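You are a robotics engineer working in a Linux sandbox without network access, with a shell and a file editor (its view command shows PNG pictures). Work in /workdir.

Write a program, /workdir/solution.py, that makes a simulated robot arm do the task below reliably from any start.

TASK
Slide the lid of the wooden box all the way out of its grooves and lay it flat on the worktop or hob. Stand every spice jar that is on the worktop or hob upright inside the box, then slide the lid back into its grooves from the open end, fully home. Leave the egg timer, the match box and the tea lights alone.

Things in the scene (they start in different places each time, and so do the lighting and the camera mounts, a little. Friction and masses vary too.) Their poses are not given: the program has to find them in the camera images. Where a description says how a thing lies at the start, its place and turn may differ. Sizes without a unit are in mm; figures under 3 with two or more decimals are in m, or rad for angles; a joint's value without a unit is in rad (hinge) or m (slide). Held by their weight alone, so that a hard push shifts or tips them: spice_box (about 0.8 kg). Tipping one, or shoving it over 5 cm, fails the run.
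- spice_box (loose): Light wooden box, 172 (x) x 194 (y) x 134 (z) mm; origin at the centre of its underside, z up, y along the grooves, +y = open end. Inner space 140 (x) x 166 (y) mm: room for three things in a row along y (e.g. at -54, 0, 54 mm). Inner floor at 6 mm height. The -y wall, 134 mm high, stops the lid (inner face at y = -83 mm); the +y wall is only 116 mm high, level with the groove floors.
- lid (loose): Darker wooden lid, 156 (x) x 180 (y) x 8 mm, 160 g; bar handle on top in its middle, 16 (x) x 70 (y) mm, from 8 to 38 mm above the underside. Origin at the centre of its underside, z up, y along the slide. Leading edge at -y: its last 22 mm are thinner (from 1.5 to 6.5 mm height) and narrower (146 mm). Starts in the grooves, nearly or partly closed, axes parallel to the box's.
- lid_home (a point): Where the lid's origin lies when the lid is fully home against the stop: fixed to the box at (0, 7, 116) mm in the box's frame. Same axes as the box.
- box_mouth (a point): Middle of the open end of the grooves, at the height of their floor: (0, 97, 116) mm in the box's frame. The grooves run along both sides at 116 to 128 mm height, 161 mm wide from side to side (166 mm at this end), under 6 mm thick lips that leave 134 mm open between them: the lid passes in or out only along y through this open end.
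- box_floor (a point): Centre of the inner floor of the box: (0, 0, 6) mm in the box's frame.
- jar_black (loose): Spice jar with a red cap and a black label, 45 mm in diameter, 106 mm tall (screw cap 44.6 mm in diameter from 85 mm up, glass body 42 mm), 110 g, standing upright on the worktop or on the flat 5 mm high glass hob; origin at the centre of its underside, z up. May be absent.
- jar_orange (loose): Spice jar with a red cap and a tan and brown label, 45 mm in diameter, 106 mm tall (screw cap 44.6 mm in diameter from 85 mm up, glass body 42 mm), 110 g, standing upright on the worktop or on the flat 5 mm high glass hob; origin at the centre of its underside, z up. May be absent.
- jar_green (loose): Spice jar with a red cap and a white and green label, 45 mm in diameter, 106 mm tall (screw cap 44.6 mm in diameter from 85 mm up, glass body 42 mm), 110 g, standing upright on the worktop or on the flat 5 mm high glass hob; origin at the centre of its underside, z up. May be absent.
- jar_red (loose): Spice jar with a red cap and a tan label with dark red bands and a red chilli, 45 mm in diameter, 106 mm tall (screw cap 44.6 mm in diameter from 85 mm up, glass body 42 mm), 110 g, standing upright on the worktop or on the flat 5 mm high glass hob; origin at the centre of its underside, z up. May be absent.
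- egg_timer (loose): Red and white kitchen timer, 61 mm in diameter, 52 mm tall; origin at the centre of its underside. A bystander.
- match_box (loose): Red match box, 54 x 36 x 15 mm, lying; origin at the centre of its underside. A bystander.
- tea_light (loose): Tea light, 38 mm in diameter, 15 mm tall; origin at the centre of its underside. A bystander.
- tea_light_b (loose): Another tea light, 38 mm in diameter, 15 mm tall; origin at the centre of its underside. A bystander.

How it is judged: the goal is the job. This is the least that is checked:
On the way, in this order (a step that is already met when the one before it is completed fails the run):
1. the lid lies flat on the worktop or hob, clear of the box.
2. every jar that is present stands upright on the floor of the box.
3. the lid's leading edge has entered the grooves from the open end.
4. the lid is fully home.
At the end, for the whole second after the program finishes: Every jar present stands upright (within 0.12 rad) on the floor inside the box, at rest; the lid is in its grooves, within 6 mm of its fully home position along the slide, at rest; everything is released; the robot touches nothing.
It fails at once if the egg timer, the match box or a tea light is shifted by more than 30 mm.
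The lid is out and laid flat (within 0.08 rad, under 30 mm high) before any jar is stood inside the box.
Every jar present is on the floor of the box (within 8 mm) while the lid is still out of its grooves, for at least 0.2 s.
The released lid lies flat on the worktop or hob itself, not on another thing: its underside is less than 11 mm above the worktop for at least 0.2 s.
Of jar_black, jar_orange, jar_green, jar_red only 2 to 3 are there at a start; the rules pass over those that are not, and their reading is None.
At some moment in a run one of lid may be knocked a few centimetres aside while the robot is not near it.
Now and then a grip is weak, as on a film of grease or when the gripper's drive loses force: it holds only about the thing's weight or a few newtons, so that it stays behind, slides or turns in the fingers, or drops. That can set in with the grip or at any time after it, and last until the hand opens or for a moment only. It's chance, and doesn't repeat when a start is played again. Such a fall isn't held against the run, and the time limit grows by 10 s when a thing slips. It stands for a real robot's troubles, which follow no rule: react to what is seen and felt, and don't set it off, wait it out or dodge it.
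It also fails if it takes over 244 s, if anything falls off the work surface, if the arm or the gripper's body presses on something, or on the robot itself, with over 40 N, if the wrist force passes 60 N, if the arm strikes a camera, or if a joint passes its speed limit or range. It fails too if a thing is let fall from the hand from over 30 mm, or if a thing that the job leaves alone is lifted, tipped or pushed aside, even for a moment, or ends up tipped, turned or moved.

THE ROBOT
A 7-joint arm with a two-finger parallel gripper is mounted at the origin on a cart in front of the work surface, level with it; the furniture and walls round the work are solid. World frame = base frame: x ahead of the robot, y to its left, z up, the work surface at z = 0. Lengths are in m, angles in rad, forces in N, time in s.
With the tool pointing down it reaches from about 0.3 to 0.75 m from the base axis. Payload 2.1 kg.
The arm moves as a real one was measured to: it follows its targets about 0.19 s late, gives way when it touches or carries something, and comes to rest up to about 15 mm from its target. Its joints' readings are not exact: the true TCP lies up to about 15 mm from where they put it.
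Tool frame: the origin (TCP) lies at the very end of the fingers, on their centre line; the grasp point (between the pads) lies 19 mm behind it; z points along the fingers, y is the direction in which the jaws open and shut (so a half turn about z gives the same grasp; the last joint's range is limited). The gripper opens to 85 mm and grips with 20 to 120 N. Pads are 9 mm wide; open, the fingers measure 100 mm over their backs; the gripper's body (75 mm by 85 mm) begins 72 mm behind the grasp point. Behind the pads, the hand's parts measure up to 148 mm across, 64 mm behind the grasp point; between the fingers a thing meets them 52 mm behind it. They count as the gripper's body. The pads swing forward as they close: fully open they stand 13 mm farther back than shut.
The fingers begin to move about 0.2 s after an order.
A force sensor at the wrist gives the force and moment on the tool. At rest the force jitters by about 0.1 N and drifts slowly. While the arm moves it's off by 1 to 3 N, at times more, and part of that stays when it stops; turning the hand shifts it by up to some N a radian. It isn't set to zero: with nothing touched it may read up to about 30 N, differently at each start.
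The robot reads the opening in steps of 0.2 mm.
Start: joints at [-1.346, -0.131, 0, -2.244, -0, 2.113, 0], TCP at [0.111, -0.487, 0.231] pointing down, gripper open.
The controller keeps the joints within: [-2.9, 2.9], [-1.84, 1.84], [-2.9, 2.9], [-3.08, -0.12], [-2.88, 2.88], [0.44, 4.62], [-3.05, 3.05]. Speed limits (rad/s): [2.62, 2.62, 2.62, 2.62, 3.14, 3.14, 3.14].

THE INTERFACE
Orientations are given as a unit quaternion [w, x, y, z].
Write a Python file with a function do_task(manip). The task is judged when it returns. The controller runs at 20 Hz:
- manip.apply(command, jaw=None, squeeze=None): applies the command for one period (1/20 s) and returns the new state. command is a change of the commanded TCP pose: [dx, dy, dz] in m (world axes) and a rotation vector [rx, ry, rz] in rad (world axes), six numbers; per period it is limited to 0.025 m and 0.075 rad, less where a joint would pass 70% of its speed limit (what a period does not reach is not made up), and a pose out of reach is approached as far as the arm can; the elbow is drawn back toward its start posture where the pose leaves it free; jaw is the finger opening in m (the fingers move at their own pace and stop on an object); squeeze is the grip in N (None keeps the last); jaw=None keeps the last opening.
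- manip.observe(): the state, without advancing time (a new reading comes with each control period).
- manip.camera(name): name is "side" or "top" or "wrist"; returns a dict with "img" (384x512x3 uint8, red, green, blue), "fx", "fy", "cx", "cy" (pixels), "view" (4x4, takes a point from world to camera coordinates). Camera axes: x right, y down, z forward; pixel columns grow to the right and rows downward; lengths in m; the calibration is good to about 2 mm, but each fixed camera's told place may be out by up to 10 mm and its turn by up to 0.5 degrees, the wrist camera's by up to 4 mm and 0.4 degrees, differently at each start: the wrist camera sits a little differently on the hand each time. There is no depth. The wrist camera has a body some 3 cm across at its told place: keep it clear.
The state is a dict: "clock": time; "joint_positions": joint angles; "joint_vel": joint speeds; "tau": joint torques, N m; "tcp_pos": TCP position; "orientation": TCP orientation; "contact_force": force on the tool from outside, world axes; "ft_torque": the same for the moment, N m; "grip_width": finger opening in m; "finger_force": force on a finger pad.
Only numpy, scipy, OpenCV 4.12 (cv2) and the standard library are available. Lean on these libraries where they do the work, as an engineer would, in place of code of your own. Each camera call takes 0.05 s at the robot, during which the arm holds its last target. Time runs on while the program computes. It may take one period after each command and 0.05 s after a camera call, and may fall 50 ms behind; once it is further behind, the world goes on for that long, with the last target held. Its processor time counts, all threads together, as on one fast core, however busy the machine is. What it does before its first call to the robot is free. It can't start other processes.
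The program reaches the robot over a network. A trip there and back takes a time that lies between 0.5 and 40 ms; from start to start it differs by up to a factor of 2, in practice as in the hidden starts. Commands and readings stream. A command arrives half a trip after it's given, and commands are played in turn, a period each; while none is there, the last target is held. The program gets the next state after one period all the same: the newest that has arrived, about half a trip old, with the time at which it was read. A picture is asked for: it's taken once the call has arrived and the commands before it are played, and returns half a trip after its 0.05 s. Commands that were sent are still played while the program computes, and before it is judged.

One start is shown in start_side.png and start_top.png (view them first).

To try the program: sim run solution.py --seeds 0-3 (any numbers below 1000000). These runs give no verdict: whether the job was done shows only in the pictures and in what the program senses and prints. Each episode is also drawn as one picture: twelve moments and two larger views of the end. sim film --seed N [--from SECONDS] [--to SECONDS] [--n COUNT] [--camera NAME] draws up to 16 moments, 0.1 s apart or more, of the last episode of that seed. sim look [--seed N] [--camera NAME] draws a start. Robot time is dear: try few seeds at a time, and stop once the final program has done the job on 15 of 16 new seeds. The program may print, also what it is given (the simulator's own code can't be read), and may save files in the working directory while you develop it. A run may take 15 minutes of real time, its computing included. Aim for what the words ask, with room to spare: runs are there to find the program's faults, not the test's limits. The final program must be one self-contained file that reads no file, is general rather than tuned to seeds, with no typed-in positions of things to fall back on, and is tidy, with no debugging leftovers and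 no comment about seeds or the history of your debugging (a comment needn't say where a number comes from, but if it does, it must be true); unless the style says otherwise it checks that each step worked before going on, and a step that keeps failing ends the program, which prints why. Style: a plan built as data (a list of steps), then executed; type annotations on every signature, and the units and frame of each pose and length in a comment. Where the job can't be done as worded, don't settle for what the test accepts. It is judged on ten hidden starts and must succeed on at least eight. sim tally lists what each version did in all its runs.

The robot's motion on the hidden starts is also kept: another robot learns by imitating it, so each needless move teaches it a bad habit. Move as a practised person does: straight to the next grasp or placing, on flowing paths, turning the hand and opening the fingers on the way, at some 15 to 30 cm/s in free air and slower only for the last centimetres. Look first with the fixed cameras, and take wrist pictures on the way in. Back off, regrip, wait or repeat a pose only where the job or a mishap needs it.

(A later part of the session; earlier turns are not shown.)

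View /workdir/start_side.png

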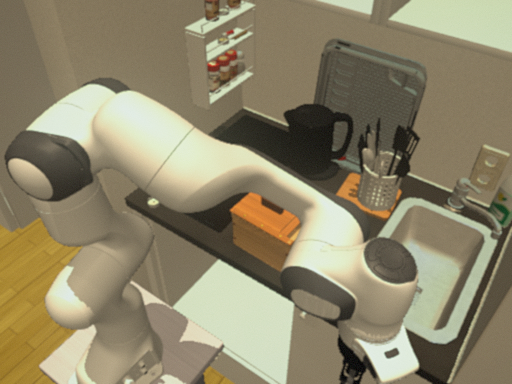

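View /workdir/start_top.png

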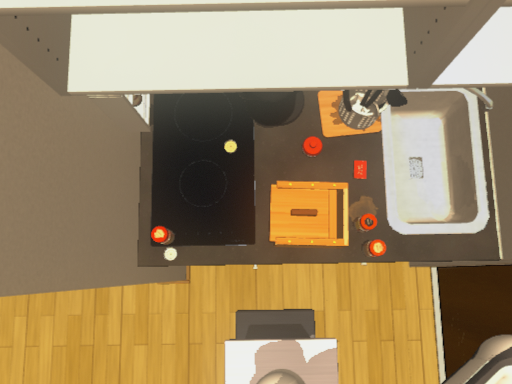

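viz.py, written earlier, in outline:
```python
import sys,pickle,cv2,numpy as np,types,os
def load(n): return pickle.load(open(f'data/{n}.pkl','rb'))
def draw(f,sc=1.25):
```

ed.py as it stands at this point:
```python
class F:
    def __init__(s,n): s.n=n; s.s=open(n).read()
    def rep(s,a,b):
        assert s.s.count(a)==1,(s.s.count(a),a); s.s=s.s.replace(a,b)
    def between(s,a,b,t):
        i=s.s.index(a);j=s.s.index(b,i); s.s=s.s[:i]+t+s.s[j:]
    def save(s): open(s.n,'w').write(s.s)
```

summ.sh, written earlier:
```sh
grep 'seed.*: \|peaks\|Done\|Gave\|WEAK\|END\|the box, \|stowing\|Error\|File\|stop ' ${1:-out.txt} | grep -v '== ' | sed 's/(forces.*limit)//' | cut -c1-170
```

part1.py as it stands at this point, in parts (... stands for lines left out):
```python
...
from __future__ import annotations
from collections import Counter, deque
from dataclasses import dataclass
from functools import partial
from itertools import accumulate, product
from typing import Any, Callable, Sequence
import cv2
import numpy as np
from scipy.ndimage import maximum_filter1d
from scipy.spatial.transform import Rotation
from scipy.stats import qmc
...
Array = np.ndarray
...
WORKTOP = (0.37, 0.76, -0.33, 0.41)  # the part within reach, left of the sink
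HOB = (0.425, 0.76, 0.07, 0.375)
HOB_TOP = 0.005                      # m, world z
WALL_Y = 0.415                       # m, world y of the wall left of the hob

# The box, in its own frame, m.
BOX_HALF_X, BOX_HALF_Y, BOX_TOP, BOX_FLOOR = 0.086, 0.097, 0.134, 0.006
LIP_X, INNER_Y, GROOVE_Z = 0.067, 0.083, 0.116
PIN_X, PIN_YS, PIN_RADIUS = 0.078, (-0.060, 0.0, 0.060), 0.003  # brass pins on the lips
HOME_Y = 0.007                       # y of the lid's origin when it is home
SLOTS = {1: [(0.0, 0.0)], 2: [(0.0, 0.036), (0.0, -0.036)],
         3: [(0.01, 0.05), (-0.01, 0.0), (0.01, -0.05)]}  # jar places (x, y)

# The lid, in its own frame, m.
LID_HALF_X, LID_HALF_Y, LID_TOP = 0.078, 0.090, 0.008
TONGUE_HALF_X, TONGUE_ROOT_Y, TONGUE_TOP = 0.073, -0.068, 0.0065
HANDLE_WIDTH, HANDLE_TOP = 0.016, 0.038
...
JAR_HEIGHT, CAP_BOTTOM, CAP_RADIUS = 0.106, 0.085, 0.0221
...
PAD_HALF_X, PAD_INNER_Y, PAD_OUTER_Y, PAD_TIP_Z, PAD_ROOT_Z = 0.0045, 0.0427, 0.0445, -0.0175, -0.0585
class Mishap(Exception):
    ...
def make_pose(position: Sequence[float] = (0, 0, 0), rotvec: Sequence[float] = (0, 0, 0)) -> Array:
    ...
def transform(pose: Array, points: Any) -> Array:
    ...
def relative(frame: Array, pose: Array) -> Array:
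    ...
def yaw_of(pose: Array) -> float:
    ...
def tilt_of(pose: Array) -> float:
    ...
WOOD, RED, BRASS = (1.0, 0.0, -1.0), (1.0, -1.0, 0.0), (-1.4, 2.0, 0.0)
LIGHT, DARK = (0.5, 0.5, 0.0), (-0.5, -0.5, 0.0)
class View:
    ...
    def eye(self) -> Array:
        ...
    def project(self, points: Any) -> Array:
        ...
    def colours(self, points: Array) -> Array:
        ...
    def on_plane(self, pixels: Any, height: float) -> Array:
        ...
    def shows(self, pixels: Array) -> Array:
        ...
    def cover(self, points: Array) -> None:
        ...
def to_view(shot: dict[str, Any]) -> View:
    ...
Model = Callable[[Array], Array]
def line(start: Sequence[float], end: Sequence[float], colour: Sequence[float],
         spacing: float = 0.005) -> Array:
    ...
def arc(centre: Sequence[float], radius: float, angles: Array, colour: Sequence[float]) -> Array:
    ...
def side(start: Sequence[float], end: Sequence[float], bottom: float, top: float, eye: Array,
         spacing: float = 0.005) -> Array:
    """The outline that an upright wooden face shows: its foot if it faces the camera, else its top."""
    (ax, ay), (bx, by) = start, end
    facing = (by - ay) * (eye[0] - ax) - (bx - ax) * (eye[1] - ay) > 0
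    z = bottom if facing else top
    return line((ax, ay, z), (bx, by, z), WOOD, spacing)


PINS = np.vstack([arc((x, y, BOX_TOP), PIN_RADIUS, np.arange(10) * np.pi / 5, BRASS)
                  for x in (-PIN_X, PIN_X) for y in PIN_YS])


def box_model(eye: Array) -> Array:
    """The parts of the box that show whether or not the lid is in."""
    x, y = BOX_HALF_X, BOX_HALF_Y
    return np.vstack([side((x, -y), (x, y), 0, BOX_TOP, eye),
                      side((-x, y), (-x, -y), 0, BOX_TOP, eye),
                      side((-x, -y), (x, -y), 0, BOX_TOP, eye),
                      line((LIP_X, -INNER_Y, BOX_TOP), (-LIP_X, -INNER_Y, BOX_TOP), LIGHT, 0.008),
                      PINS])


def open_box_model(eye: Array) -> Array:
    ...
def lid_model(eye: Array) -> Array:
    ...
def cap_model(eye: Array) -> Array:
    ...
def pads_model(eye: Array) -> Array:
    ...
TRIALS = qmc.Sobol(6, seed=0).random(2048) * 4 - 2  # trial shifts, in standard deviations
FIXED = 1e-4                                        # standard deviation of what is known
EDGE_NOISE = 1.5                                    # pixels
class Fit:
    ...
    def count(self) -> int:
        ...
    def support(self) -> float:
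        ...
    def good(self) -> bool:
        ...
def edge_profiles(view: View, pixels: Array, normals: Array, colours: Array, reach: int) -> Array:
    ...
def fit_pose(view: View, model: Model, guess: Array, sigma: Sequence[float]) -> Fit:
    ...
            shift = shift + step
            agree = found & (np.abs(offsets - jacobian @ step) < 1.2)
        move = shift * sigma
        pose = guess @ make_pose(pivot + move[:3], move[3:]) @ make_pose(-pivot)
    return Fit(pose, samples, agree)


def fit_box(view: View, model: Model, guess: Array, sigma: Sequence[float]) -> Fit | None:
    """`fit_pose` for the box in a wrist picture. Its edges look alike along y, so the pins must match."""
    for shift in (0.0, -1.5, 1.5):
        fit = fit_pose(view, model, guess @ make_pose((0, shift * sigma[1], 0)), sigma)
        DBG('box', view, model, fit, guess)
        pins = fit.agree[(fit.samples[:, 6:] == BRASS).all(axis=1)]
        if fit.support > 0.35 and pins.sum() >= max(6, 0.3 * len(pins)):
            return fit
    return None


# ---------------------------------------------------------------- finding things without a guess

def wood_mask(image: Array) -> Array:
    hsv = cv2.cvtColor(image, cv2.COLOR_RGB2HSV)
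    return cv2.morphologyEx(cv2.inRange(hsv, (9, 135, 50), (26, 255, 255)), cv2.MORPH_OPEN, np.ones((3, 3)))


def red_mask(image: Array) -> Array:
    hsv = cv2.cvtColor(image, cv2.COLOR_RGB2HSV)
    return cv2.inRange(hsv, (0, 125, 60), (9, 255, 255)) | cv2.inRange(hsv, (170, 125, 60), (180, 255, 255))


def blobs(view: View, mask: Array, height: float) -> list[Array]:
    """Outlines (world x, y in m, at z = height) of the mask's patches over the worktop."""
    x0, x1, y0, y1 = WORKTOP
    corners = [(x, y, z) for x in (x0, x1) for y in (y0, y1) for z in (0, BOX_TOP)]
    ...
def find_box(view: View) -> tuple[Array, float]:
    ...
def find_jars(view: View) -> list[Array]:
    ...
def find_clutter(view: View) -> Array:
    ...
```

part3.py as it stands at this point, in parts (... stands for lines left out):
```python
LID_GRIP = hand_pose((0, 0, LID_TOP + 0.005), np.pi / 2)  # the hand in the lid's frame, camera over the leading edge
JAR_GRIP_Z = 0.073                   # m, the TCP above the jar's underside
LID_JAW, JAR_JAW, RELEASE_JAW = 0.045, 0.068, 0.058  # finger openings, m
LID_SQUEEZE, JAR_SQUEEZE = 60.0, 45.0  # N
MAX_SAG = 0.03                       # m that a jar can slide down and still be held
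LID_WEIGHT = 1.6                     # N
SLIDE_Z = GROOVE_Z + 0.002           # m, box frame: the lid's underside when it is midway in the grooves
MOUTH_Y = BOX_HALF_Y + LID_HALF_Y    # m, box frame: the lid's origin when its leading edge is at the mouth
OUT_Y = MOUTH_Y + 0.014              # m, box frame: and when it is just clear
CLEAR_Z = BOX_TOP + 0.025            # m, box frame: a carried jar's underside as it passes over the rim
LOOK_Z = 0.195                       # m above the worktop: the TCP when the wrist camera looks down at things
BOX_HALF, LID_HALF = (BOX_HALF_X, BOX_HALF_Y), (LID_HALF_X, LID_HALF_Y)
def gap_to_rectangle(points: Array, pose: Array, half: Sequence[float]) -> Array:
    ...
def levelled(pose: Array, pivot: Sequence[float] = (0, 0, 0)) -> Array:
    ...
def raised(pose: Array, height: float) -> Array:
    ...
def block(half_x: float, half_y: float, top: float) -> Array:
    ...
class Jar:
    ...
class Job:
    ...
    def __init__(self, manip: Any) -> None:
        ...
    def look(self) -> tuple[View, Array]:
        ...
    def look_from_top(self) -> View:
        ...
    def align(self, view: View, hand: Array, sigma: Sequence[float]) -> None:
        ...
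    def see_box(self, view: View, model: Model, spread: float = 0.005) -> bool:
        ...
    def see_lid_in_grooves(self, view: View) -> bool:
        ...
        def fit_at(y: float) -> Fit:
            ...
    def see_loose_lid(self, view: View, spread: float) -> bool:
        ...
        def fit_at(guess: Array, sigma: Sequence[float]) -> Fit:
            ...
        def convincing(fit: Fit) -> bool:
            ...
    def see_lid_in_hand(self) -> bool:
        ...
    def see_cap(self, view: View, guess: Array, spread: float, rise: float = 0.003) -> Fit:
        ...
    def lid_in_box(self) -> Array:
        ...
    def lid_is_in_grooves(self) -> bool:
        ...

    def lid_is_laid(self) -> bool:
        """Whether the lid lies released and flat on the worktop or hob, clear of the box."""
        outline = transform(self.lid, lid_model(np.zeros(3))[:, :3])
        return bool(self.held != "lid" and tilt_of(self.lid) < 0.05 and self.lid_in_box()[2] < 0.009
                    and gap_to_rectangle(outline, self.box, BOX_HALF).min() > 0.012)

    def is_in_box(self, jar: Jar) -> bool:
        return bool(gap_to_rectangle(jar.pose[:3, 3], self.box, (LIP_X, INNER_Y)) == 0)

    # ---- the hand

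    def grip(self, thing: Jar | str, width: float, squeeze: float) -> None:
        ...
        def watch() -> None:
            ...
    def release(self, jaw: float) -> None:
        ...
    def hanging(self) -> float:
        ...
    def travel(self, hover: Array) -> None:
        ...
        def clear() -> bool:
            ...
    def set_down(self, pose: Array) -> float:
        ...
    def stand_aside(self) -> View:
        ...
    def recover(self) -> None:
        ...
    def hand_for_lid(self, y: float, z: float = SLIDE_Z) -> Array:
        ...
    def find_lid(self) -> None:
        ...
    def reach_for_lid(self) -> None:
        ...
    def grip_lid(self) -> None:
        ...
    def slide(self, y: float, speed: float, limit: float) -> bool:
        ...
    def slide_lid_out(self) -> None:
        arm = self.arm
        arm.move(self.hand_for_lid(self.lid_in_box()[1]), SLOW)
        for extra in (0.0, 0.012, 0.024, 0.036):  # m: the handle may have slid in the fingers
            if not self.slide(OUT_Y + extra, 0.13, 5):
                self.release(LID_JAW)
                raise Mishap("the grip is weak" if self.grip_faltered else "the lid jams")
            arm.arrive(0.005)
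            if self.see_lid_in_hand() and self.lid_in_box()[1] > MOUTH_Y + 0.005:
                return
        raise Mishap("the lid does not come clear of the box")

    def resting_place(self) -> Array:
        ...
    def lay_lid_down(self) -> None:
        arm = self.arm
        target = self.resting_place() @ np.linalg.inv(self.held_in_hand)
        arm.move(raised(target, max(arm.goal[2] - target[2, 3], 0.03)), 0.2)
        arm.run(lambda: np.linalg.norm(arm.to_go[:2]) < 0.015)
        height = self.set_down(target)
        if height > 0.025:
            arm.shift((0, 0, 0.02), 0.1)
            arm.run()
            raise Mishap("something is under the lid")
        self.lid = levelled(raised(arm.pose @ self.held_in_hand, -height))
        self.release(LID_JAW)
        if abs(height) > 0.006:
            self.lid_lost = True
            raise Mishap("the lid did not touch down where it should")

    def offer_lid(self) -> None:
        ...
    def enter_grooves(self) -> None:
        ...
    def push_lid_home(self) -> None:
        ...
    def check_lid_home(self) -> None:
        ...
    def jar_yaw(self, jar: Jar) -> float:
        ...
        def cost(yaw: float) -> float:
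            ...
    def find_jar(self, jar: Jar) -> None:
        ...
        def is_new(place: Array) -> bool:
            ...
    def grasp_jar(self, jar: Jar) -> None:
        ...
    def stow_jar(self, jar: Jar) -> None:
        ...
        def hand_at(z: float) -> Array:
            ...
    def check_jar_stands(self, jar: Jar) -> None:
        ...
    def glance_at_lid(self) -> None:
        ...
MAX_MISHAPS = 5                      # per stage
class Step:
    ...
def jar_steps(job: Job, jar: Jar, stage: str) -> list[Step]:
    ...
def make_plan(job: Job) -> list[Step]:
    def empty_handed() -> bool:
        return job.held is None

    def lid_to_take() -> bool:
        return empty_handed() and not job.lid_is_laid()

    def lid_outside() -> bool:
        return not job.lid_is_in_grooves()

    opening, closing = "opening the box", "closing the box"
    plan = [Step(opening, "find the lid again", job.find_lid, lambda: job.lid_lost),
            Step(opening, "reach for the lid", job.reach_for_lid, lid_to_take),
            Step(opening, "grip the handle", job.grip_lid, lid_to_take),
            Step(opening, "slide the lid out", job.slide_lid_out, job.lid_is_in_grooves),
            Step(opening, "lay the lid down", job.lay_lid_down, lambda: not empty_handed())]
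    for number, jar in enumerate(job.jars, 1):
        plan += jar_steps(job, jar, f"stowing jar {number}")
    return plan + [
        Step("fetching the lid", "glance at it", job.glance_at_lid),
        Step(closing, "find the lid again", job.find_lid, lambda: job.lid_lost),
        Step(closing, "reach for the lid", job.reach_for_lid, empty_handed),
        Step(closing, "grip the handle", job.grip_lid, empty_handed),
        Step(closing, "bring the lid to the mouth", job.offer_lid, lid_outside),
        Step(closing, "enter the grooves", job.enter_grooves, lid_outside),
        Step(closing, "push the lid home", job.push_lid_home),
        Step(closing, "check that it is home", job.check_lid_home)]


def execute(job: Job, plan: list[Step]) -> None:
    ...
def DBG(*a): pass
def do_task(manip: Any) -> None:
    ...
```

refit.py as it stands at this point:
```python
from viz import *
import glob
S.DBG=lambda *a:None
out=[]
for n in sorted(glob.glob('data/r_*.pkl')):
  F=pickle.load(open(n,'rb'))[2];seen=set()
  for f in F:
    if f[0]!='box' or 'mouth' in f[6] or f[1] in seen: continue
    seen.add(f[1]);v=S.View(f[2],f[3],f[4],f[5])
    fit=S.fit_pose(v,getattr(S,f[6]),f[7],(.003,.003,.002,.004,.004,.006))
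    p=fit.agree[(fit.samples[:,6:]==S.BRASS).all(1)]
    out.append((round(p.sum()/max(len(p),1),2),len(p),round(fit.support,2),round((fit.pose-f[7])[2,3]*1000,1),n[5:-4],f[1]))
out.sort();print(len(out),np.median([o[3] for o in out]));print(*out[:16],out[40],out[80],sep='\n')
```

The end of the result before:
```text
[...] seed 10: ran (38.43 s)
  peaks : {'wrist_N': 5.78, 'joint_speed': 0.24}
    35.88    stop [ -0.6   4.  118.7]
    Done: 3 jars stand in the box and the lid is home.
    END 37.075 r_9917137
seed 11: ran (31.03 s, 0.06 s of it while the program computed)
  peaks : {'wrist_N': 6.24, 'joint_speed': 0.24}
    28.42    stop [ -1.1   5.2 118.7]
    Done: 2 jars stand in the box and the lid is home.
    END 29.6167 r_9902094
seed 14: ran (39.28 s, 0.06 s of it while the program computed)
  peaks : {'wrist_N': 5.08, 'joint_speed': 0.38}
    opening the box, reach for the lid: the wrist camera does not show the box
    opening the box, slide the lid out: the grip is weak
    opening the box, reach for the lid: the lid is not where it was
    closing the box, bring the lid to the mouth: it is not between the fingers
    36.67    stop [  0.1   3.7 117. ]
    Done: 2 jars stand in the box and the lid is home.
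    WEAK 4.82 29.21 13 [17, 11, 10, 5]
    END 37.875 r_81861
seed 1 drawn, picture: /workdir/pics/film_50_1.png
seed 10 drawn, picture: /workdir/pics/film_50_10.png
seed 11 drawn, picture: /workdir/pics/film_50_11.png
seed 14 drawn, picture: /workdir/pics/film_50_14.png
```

```bash
cd /workdir; sed -n '/^seed 14:/,$p' out.txt | grep -v ' jar \[' | cut -c1-160;  python3 - <<'E'
from viz import *
A=load('r_81861')[2]
sheet([draw(x) for x in A if x[1]<9][:12])
E
```

View /workdir/pics/v.png

View /workdir/pics/film_50_1.png

```text
seed 14: ran (39.28 s, 0.06 s of it while the program computed)
  peaks (forces smoothed over 0.04 s; joint_speed as a share of its limit): {'wrist_N': 5.08, 'joint_speed': 0.38}
  printed:
    0.11 == reach for the lid
    2.81    box [563.3 -44.4   5.2 -12.2  -0.3 105.4] d [  7.2  23.7   5.2 -12.1   0.2  14.8] 0.52 85
    2.81    box [567.3 -79.5   6.  -18.2  -2.5 106.8] d [  8.  -11.6   6.  -18.2  -1.7  16.2] 0.5 80
    2.81    box [563.4 -44.4   5.2 -11.8  -0.9 105.6] d [  7.2  23.8   5.2 -11.9  -0.4  15.1] 0.52 85
    opening the box, reach for the lid: the wrist camera does not show the box
    2.81 == reach for the lid
    2.91    box [569.2 -90.3   6.3 -18.   -4.5 107.2] d [  8.9 -22.6   6.3 -18.2  -3.6  16.6] 0.98 123
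    2.91    lid [563.7 -48.8 121.2  -0.   -0.   92.4] d [ 0.1 -1.9 -0.   0.  -0.   1.8] 0.86 31 [  0.1  37.9 116.    0.   -0.    1.8]
    3.27    box [567.3 -86.7   4.8  -2.3  -2.8  90.4] d [ 0.3 -0.1 -0.4 -2.4 -2.7 -0.2] 0.99 123
    3.27    lid [563.4 -48.1 120.7  -0.   -0.   92.2] d [ 0.1  0.3  0.  -0.  -0.   1.7] 0.83 29 [  0.1  38.2 116.   -0.   -0.    1.7]
    4.02 == grip the handle
    4.52 == slide the lid out
    opening the box, slide the lid out: the grip is weak
    5.47 == reach for the lid
    6.12    lid [562.3 -37.6 120.7  -0.    0.   90.6] d [ 0.  0.  0.  0. -0. -0.] 0.21 6 [  0.   48.8 116.    0.   -0.   -0. ]
    6.12    lid [566.4 -82.8 120.7  -0.    0.   90.6] d [ 0.  -3.5 -0.  -0.  -0.   0. ] 0.03 1 [  0.    3.5 116.   -0.   -0.    0. ]
    6.12    lid [565.7 -75.1 120.7  -0.   -0.   90.9] d [  0.  -25.8  -0.   -0.   -0.    0.3] 0.03 1 [  0.   11.2 116.   -0.   -0.    0.3]
    6.12    lid [560.6 -19.5 120.7  -0.    0.   90.5] d [-0.1  0.   0.  -0.   0.  -0.1] 0.35 7 [ -0.1  67.  116.   -0.    0.   -0.1]
    6.12    lid [557.9  10.4 120.7  -0.    0.   90.6] d [-0. -0. -0. -0.  0.  0.] 0.5 6 [ -0.  97. 116.  -0.   0.   0.]
    6.12    lid [ 555.3   40.2  118.7 -103.    -4.7   90.3] d [ 0.1  0.   1.2  2.2  0.  -0.2] 0.5 7 [   0.1  127.   114.  -103.1   -0.    -0.2]
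    6.12    lid [ 556.5   67.4   98.3 -174.1   -7.9   90.3] d [  3.7   0.2 -10.6  25.8  -0.   -0.1] 0.62 8 [   3.7  153.9   93.7 -174.2   -0.    -0.1]
    6.52    lid [562.3 -37.6 120.7  -0.    0.   90.6] d [ 0.  0.  0.  0. -0. -0.] 0.0 0 [  0.   48.8 116.    0.   -0.   -0. ]
    opening the box, reach for the lid: the lid is not where it was
    6.52 == find the lid again
    7.22    box [566.6 -86.5   4.7  -0.2  -0.7  89.6] d [-0.1 -0.2  0.1 -0.3 -0.6 -1. ] 1.0 130
    7.22    lid [559.5  -9.7 120.7   0.    0.   89.5] d [-0.2 28.1  0.   0.   0.  -0.1] 0.81 21 [ -0.2  77.1 116.    0.    0.   -0.1]
    7.22    lid [566.  -80.5 120.7  -0.    0.   89.6] d [-0. -1. -0. -0.  0. -0.] 0.06 2 [ -0.   6. 116.  -0.   0.  -0.]
    7.22    lid [563.  -49.6 120.7  -0.    0.   89.6] d [-0.2  0.   0.  -0.   0.  -0. ] 0.25 8 [ -0.2  37.  116.   -0.    0.   -0. ]
    7.22    lid [559.4  -9.7 120.7   0.    0.   89.6] d [-0.2 10.1  0.   0.  -0.   0. ] 0.8 20 [ -0.2  77.1 116.    0.   -0.    0. ]
    7.22    lid [559.4  -9.6 120.7  -0.   -0.   90. ] d [ -0.2 -19.8  -0.   -0.   -0.    0.4] 0.8 20 [ -0.2  77.2 116.   -0.   -0.    0.4]
    7.22    lid [ 555.2   40.   118.1 -103.3   -4.6   89.4] d [ 0.1  0.   0.6  1.8  0.  -0.1] 0.6 9 [   0.1  126.9  113.4 -103.4   -0.    -0.1]
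    7.22    lid [ 552.7   69.3  111.  -188.1   -8.5   89.1] d [ 0.2  0.1  2.3 11.8  0.  -0.2] 0.64 9 [   0.2  156.4  106.3 -188.2   -0.    -0.2]
    7.22 == reach for the lid
    7.47    lid [559.6  -9.7 120.7  -0.   -0.   89.6] d [-0.  0.  0. -0. -0. -0.] 0.85 28 [ -0.   77.1 116.   -0.   -0.   -0. ]
    7.88    lid [560.2  -8.8 120.7   0.   -0.   90. ] d [ 0.6  0.9 -0.   0.  -0.   0.4] 0.88 37 [  0.6  77.9 116.    0.   -0.    0.4]
    8.62 == grip the handle
    9.12 == slide the lid out
    10.43    lid_in_hand [546.9 115.9 121.5  -0.8  -6.1  96. ] d [ 0.3  2.9  0.7 -0.8 -0.   3.3] 1.0 92 [ -1.4 203.3 116.8  -1.   -6.1   6.4]
    10.43 == lay the lid down
    10.43    park [ 16.9 543.4 132.4  96. ]
    11.72    touch 0.5
    12.07 == grasp it
    14.88 == stand it in the box
    16.93    box [566.9 -86.1   5.3  -1.   -0.1  90.8] d [ 0.4  0.4  0.6 -1.  -0.   1.2] 0.83 144
    18.38    touch -0.3
    18.63 == check that it stands
    19.24 == grasp it
    21.79 == stand it in the box
    23.15    box [564.4 -89.1   5.2  -2.5  -0.4  91.6] d [-2.8 -2.9 -0.1 -2.5 -0.3  0.8] 0.77 120
    24.7    touch -1.2
    24.95 == check that it stands
    25.6 == glance at it
    25.65    lid [549.6 126.    9.9  -0.   -0.6  79.3] d [  5.7  -7.    0.2  -0.1  -0.6 -16.5] 0.48 79
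    25.65    lid [551.6 102.   10.2   0.    2.7  74.2] d [ 0.1 -2.1 -0.1  0.1  2.7 -2.9] 1.0 125
    25.65 == reach for the lid
    26.61    box [568.8 -85.2   4.8  -0.6  -0.5  95.1] d [ 4.8  3.2 -0.5 -0.6 -0.5  3.5] 0.79 77
    26.81    lid [555.2 104.1   9.6   1.   -4.   78.3] d [ 3.8  1.9 -0.2  0.9 -4.   4.1] 1.0 97
    27.46    lid [554.9 105.7   9.6   4.6  -0.9  81.6] d [-0.2  1.6  0.   4.6 -1.1  3.2] 1.0 99
    28.26 == grip the handle
    28.76 == bring the lid to the mouth
    closing the box, bring the lid to the mouth: it is not between the fingers
    29.26 == find the lid again
    30.17    lid [561.5 106.    9.8   1.6  -4.1  67. ] d [ 1.9 -3.7  0.   1.5 -4.1 -6.1] 1.0 133
    30.17 == reach for the lid
    30.32    lid [561.5 105.9   9.7   2.2  -4.6  66.5] d [ 0.  -0.  -0.1  2.  -4.7 -0.5] 1.0 134
    30.97    lid [560.7 107.1   9.6   5.9  -0.9  69.7] d [-0.8  1.2 -0.1  5.9 -1.   3.2] 0.99 112
    31.72 == grip the handle
    32.22 == bring the lid to the mouth
    33.38    lid_in_hand [552.5 118.2 123.4  -3.3 -11.1  94. ] d [ 0.4  2.6 -0.7  6.3 -0.1  5.3] 0.99 91 [  3.1 203.9 118.6  -3.8 -10.9  -1.2]
    33.67 == enter the grooves
    34.88    box [569.2 -83.9   4.7  -0.1  -0.4  96.2] d [ 0.6  1.2 -0.1 -0.1 -0.4  1. ] 1.0 44
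    34.88 == push the lid home
    36.67    stop [  0.1   3.7 117. ]
    37.02 == check that it is home
    37.92    box [567.1 -90.6   5.    0.3  -0.6  89.7] d [-2.7 -6.5  0.3  0.2 -0.6 -6.5] 0.97 175
    37.92    lid [566.4 -83.2 121.    0.   -0.   89.7] d [ 0.  -2.9 -0.   0.  -0.   0. ] 1.0 19 [  0.    7.4 116.    0.   -0.    0. ]
    Done: 2 jars stand in the box and the lid is home.
    WEAK 4.82 29.21 13 [17, 11, 10, 5]
    END 37.875 r_81861
seed 1 drawn, picture: /workdir/pics/film_50_1.png
seed 10 drawn, picture: /workdir/pics/film_50_10.png
seed 11 drawn, picture: /workdir/pics/film_50_11.png
seed 14 drawn, picture: /workdir/pics/film_50_14.png
4 run
```

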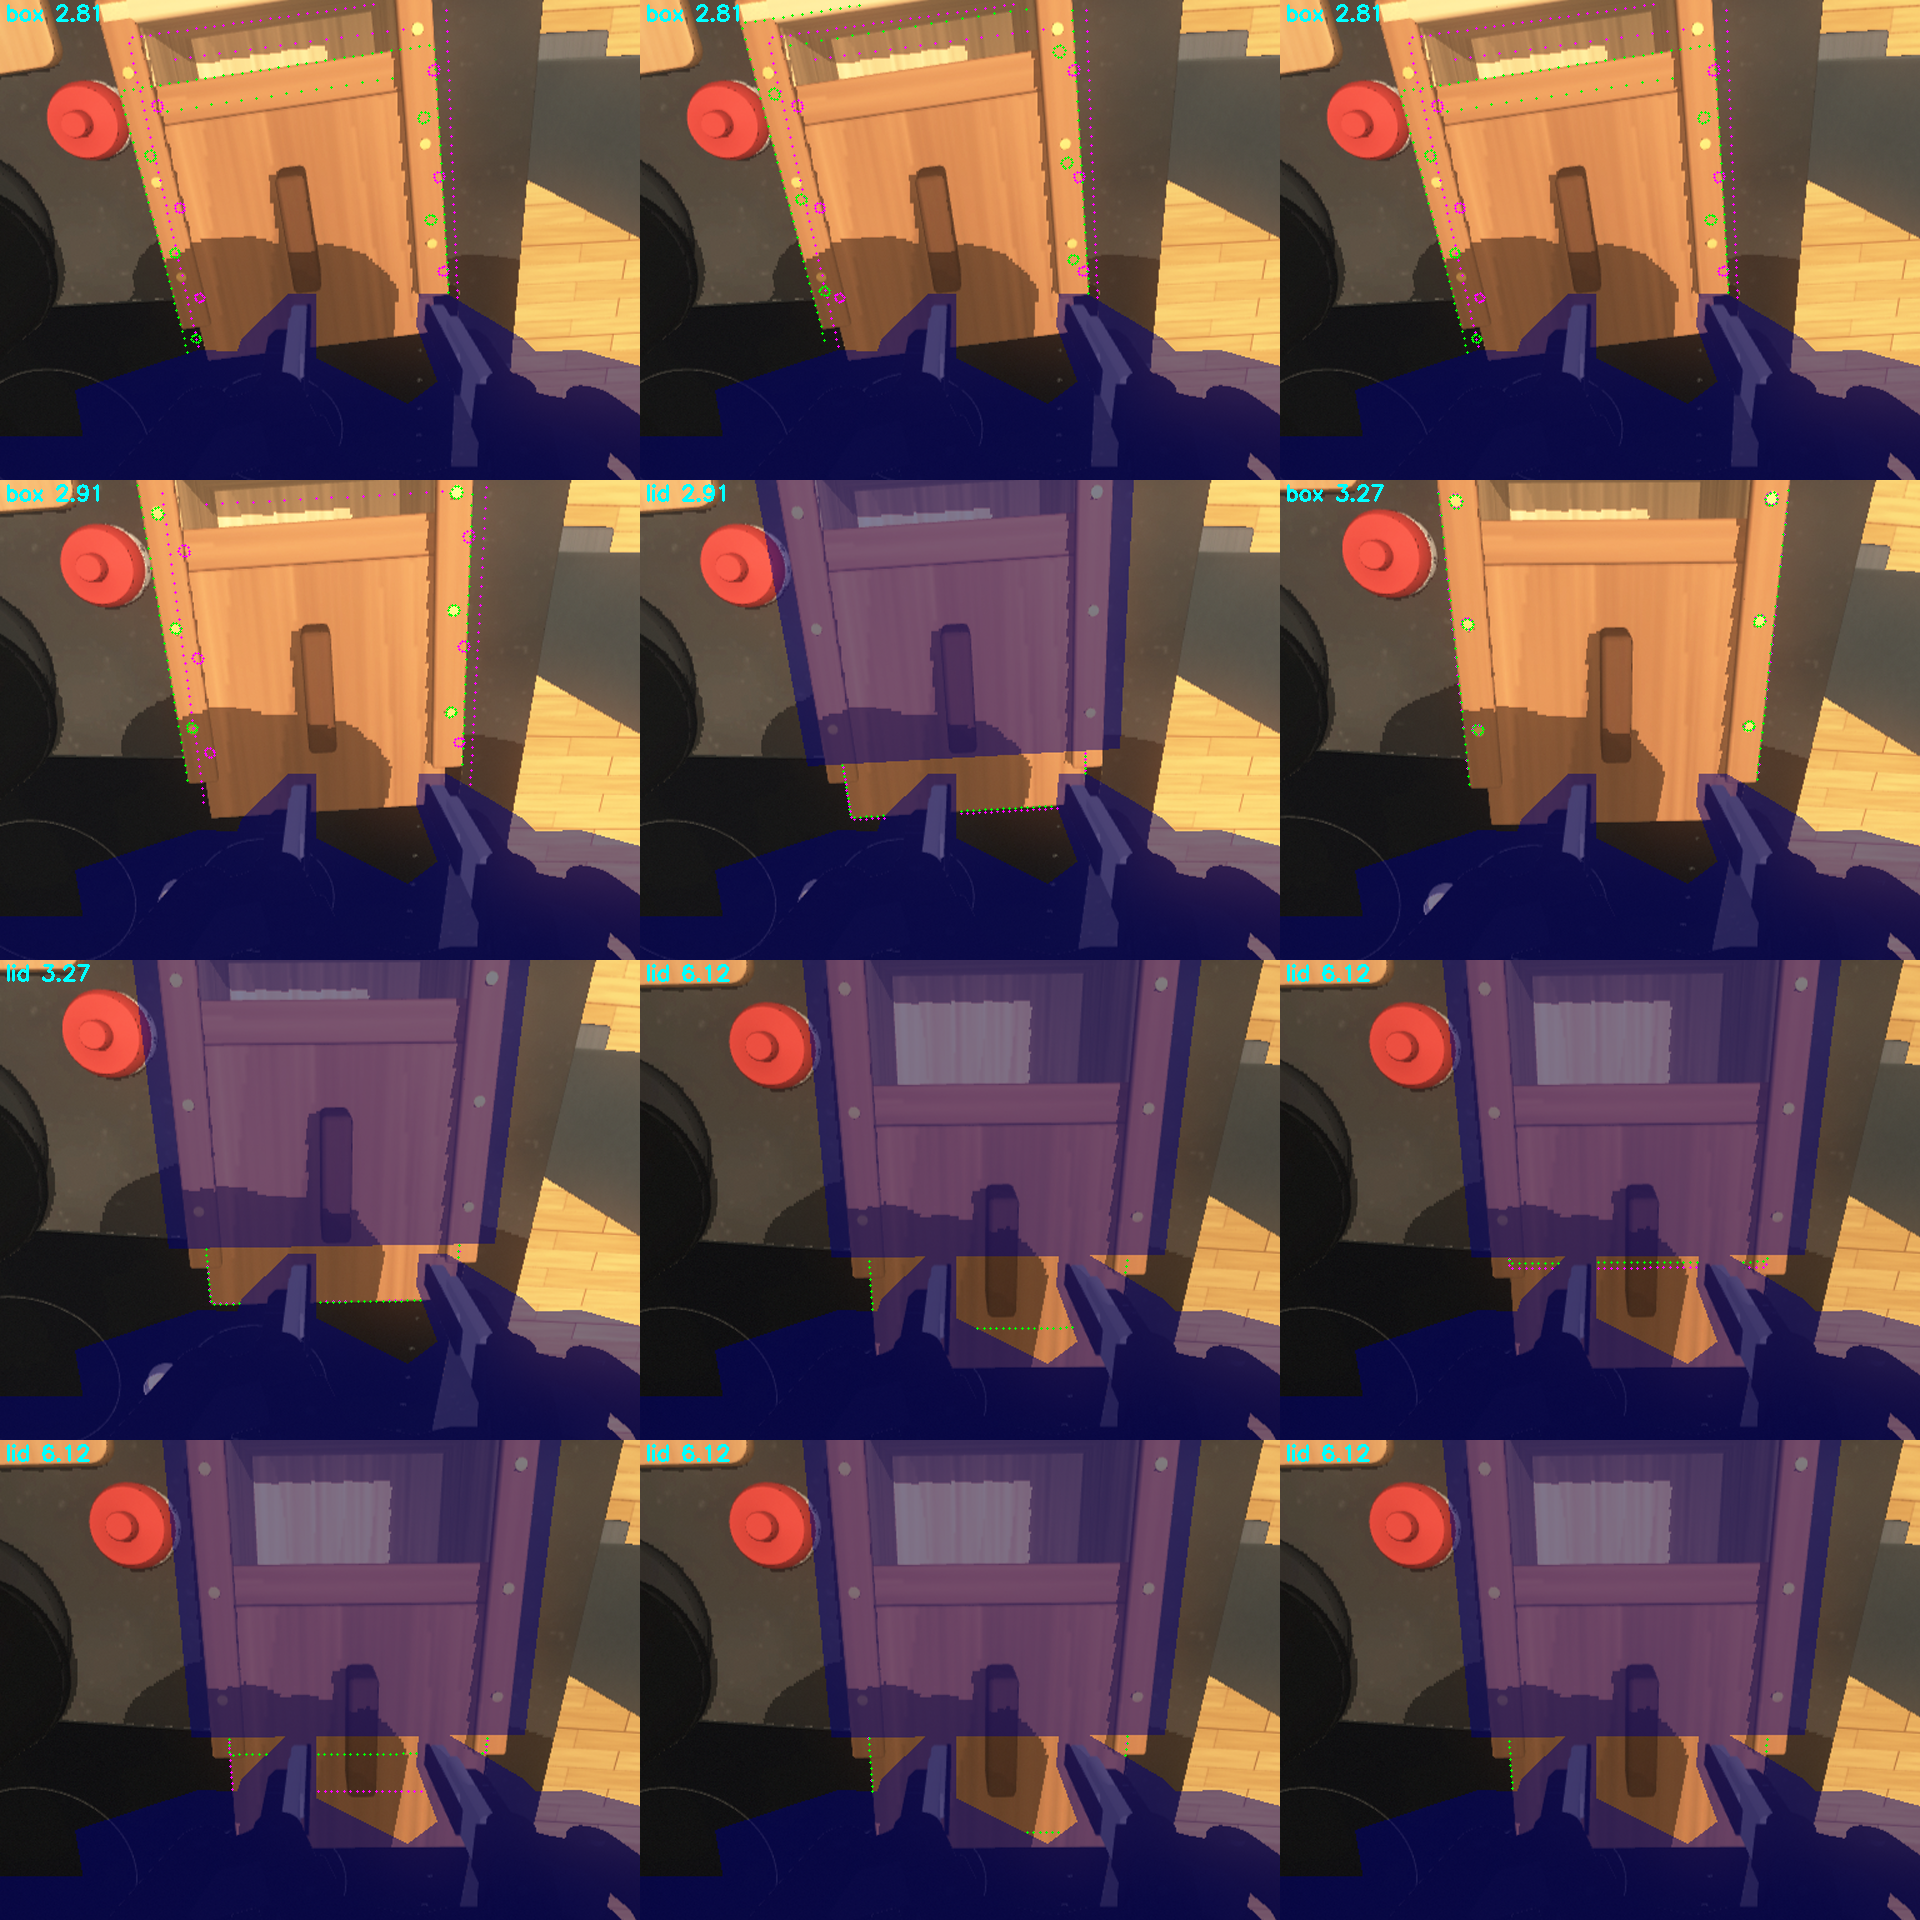

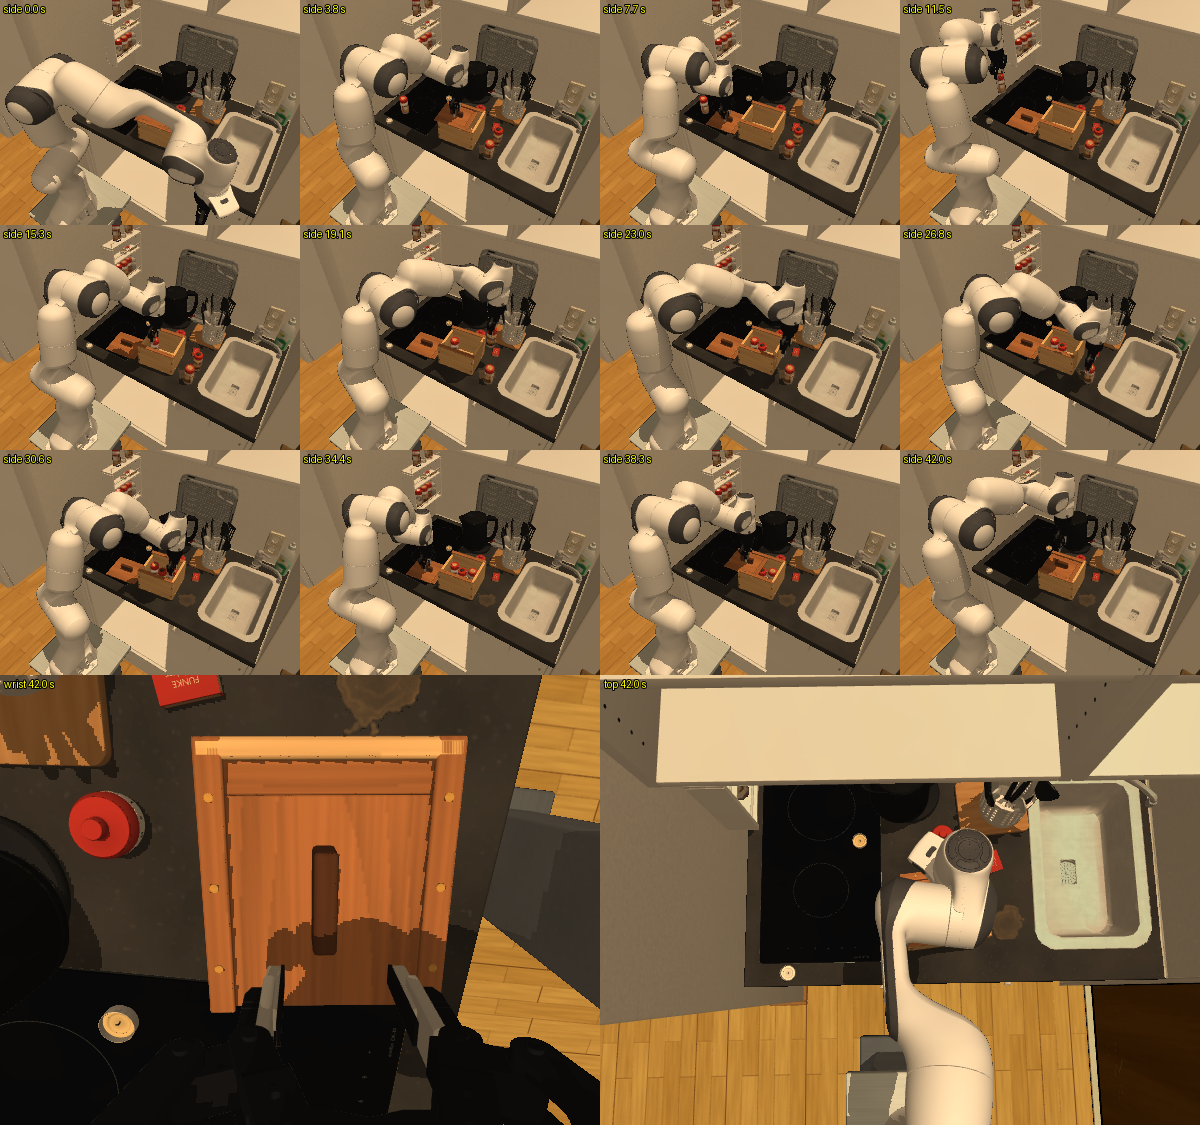

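```bash
cd /workdir; python3 - <<'E'
from ed import F
f=F('part1.py')
f.between("def fit_box(","# ---------------------------------------------------------------- finding",'''def fit_box(view: View, model: Model, guess: Array, sigma: Sequence[float]) -> Fit | None:
    """`fit_pose` for the box in a wrist picture. Its edges look alike along y, so the pins must match."""
    def pins_match(fit: Fit) -> bool:
        DBG('box', view, model, fit, guess)
        pins = fit.agree[(fit.samples[:, 6:] == BRASS).all(axis=1)]
        return fit.support > 0.35 and pins.sum() >= max(6, 0.3 * len(pins))

    def yellowness(points: Array) -> Array:
        red, green, _ = view.colours(transform(fit.pose, points.reshape(-1, 3))).T + 1.0
        return (green / red).reshape(points.shape[:2])

    fit = fit_pose(view, model, guess, sigma)
    if not pins_match(fit):
        shifts = np.outer(relative(fit.pose, guess)[1, 3] + sigma[1] * np.linspace(-2.5, 2.5, 61), (0, 1, 0))
        spots, step = PIN_CENTRES + shifts[:, None], (0, 2 * PIN_RADIUS, 0)
        contrast = yellowness(spots) - np.maximum(yellowness(spots + step), yellowness(spots - step))
        best = shifts[np.clip(contrast, 0, 0.15).sum(axis=1).argmax()]
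        fit = fit_pose(view, model, fit.pose @ make_pose(best), (0.002, 0.001, *sigma[2:]))
    return fit if pins_match(fit) else None


''')
f.between("PINS = np.vstack","def box_model",'''PINS = np.vstack([arc(centre, PIN_RADIUS, np.arange(10) * np.pi / 5, BRASS) for centre in PIN_CENTRES])


''')
f.between("PIN_X, PIN_YS","HOME_Y",'''PIN_CENTRES = np.array(list(product((-0.078, 0.078), (-0.06, 0.0, 0.06), [BOX_TOP])))  # brass pins on the lips
PIN_RADIUS = 0.003
''')
f.save()
f=F('part3.py')
f.rep('''                self.release(LID_JAW)
                raise Mishap("the grip is weak"''','''                y = relative(self.box, from_coordinates(arm.goal) @ self.held_in_hand)[1, 3]
                self.lid = self.box @ make_pose((0, y, GROOVE_Z))
                self.release(LID_JAW)
                raise Mishap("the grip is weak"''')
f.rep("    def is_in_box(",'''    def hand_is_at_handle(self) -> bool:
        return bool(np.linalg.norm(relative(self.lid @ LID_GRIP, self.arm.pose)[:3, 3]) < 0.008)

    def is_in_box(''')
f.rep('job.reach_for_lid, lid_to_take)','job.reach_for_lid, lambda: lid_to_take() and not job.hand_is_at_handle())')
f.save()
E
cat > refit.py <<'E'
from viz import *
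import glob
S.DBG=lambda *a:None
rng=np.random.default_rng(0);bad=0;N=0
for n in sorted(glob.glob('data/r_*.pkl')):
  F=pickle.load(open(n,'rb'))[2]
  f=F[0]
  if f[1]<2.5: continue
  v=S.View(f[2],f[3],f[4],f[5]);sg=(0.014, 0.014, 0.006, 0.015, 0.015, 0.025)
  ref=S.fit_box(v,S.box_model,f[8],sg)
  if ref is None: print(n,'none');continue
  for k in range(12):
    g=S.levelled(ref.pose,(0,0,.134))@S.make_pose(rng.uniform(-1,1,3)*(.025,.027,.008),(0,0,rng.uniform(-.04,.04)))
    r=S.fit_box(v,S.box_model,g,sg);N+=1
    e=None if r is None else np.linalg.norm(S.transform(r.pose,(0,0,.134))-S.transform(ref.pose,(0,0,.134)))
    if e is None or e>.002: bad+=1;print(n,e,S.relative(ref.pose,g)[:3,3]*1000)
print(bad,N)
E
python3 refit.py; sim run dev.py --seeds 15-22 > out.txt; sh summ.sh
```

```text
0 264
seed 15: ran (31.07 s, 0.05 s of it while the program computed)
  peaks : {'wrist_N': 5.73, 'joint_speed': 0.23}
    28.52    stop [ -0.6   5.9 118.4]
    Done: 2 jars stand in the box and the lid is home.
    WEAK 5.82 5.87 2 [20]
    END 29.7167 r_1685845
seed 16: ran (39.85 s, 0.08 s of it while the program computed)
  peaks : {'wrist_N': 6.73, 'joint_speed': 0.26}
    37.22    stop [ -1.9   4.8 119.3]
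    Done: 3 jars stand in the box and the lid is home.
    WEAK 26.09 28.25 43 [31, 31, 31, 31, 31, 31, 31, 31, 31, 31, 31]
    END 38.4167 r_1692336
seed 17: ran (31.42 s, 0.07 s of it while the program computed)
  peaks : {'wrist_N': 6.32, 'joint_speed': 0.28}
    28.79    stop [ -1.9   3.3 117.7]
    Done: 2 jars stand in the box and the lid is home.
    END 29.9917 r_1431504
seed 18: ran (31.6 s, 0.05 s of it while the program computed)
  peaks : {'wrist_N': 5.52, 'joint_speed': 0.34}
    29.0    stop [ -0.7   4.7 118.4]
    Done: 2 jars stand in the box and the lid is home.
    END 30.2 r_1519053
seed 19: ran (35.29 s, 0.1 s of it while the program computed)
  peaks : {'wrist_N': 5.64, 'joint_speed': 0.24}
    closing the box, enter the grooves: the lid caught at the mouth
    32.69    stop [ -0.4   4.9 121. ]
    Done: 2 jars stand in the box and the lid is home.
    WEAK 27.33 27.38 2 [31]
    END 33.8917 r_2244877
seed 20: ran (31.57 s)
  peaks : {'wrist_N': 6.07, 'joint_speed': 0.24}
    29.02    stop [ -1.4   4.5 119.2]
    Done: 2 jars stand in the box and the lid is home.
    END 30.2167 r_2146012
seed 21: ran (59.31 s, 0.06 s of it while the program computed)
  peaks : {'wrist_N': 6.5, 'joint_speed': 0.41}
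    closing the box, bring the lid to the mouth: the lid sits badly in the fingers
    closing the box, bring the lid to the mouth: the lid sits badly in the fingers
    closing the box, bring the lid to the mouth: the lid sits badly in the fingers
    closing the box, enter the grooves: the lid caught at the mouth
    closing the box, enter the grooves: the lid caught at the mouth
    Gave up: closing the box failed 5 times.
    WEAK 31.26 33.06 34 [25, 22, 21, 21, 21, 21, 22, 22, 22]
    END 58.0083 r_2926627
seed 22: ran (32.27 s, 0.12 s of it while the program computed)
  peaks : {'wrist_N': 6.22, 'joint_speed': 0.31}
    29.66    stop [ -1.    3.8 117. ]
    Done: 2 jars stand in the box and the lid is home.
    WEAK 10.43 14.63 84 [21, 16, 16, 16, 16, 16, 16, 16, 16, 16, 16, 16]
    END 30.8583 r_2370390
seed 15 drawn, picture: /workdir/pics/film_58_15.png
seed 16 drawn, picture: /workdir/pics/film_58_16.png
seed 17 drawn, picture: /workdir/pics/film_58_17.png
seed 18 drawn, picture: /workdir/pics/film_58_18.png
seed 19 drawn, picture: /workdir/pics/film_58_19.png
seed 20 drawn, picture: /workdir/pics/film_58_20.png
seed 21 drawn, picture: /workdir/pics/film_58_21.png
seed 22 drawn, picture: /workdir/pics/film_58_22.png
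```

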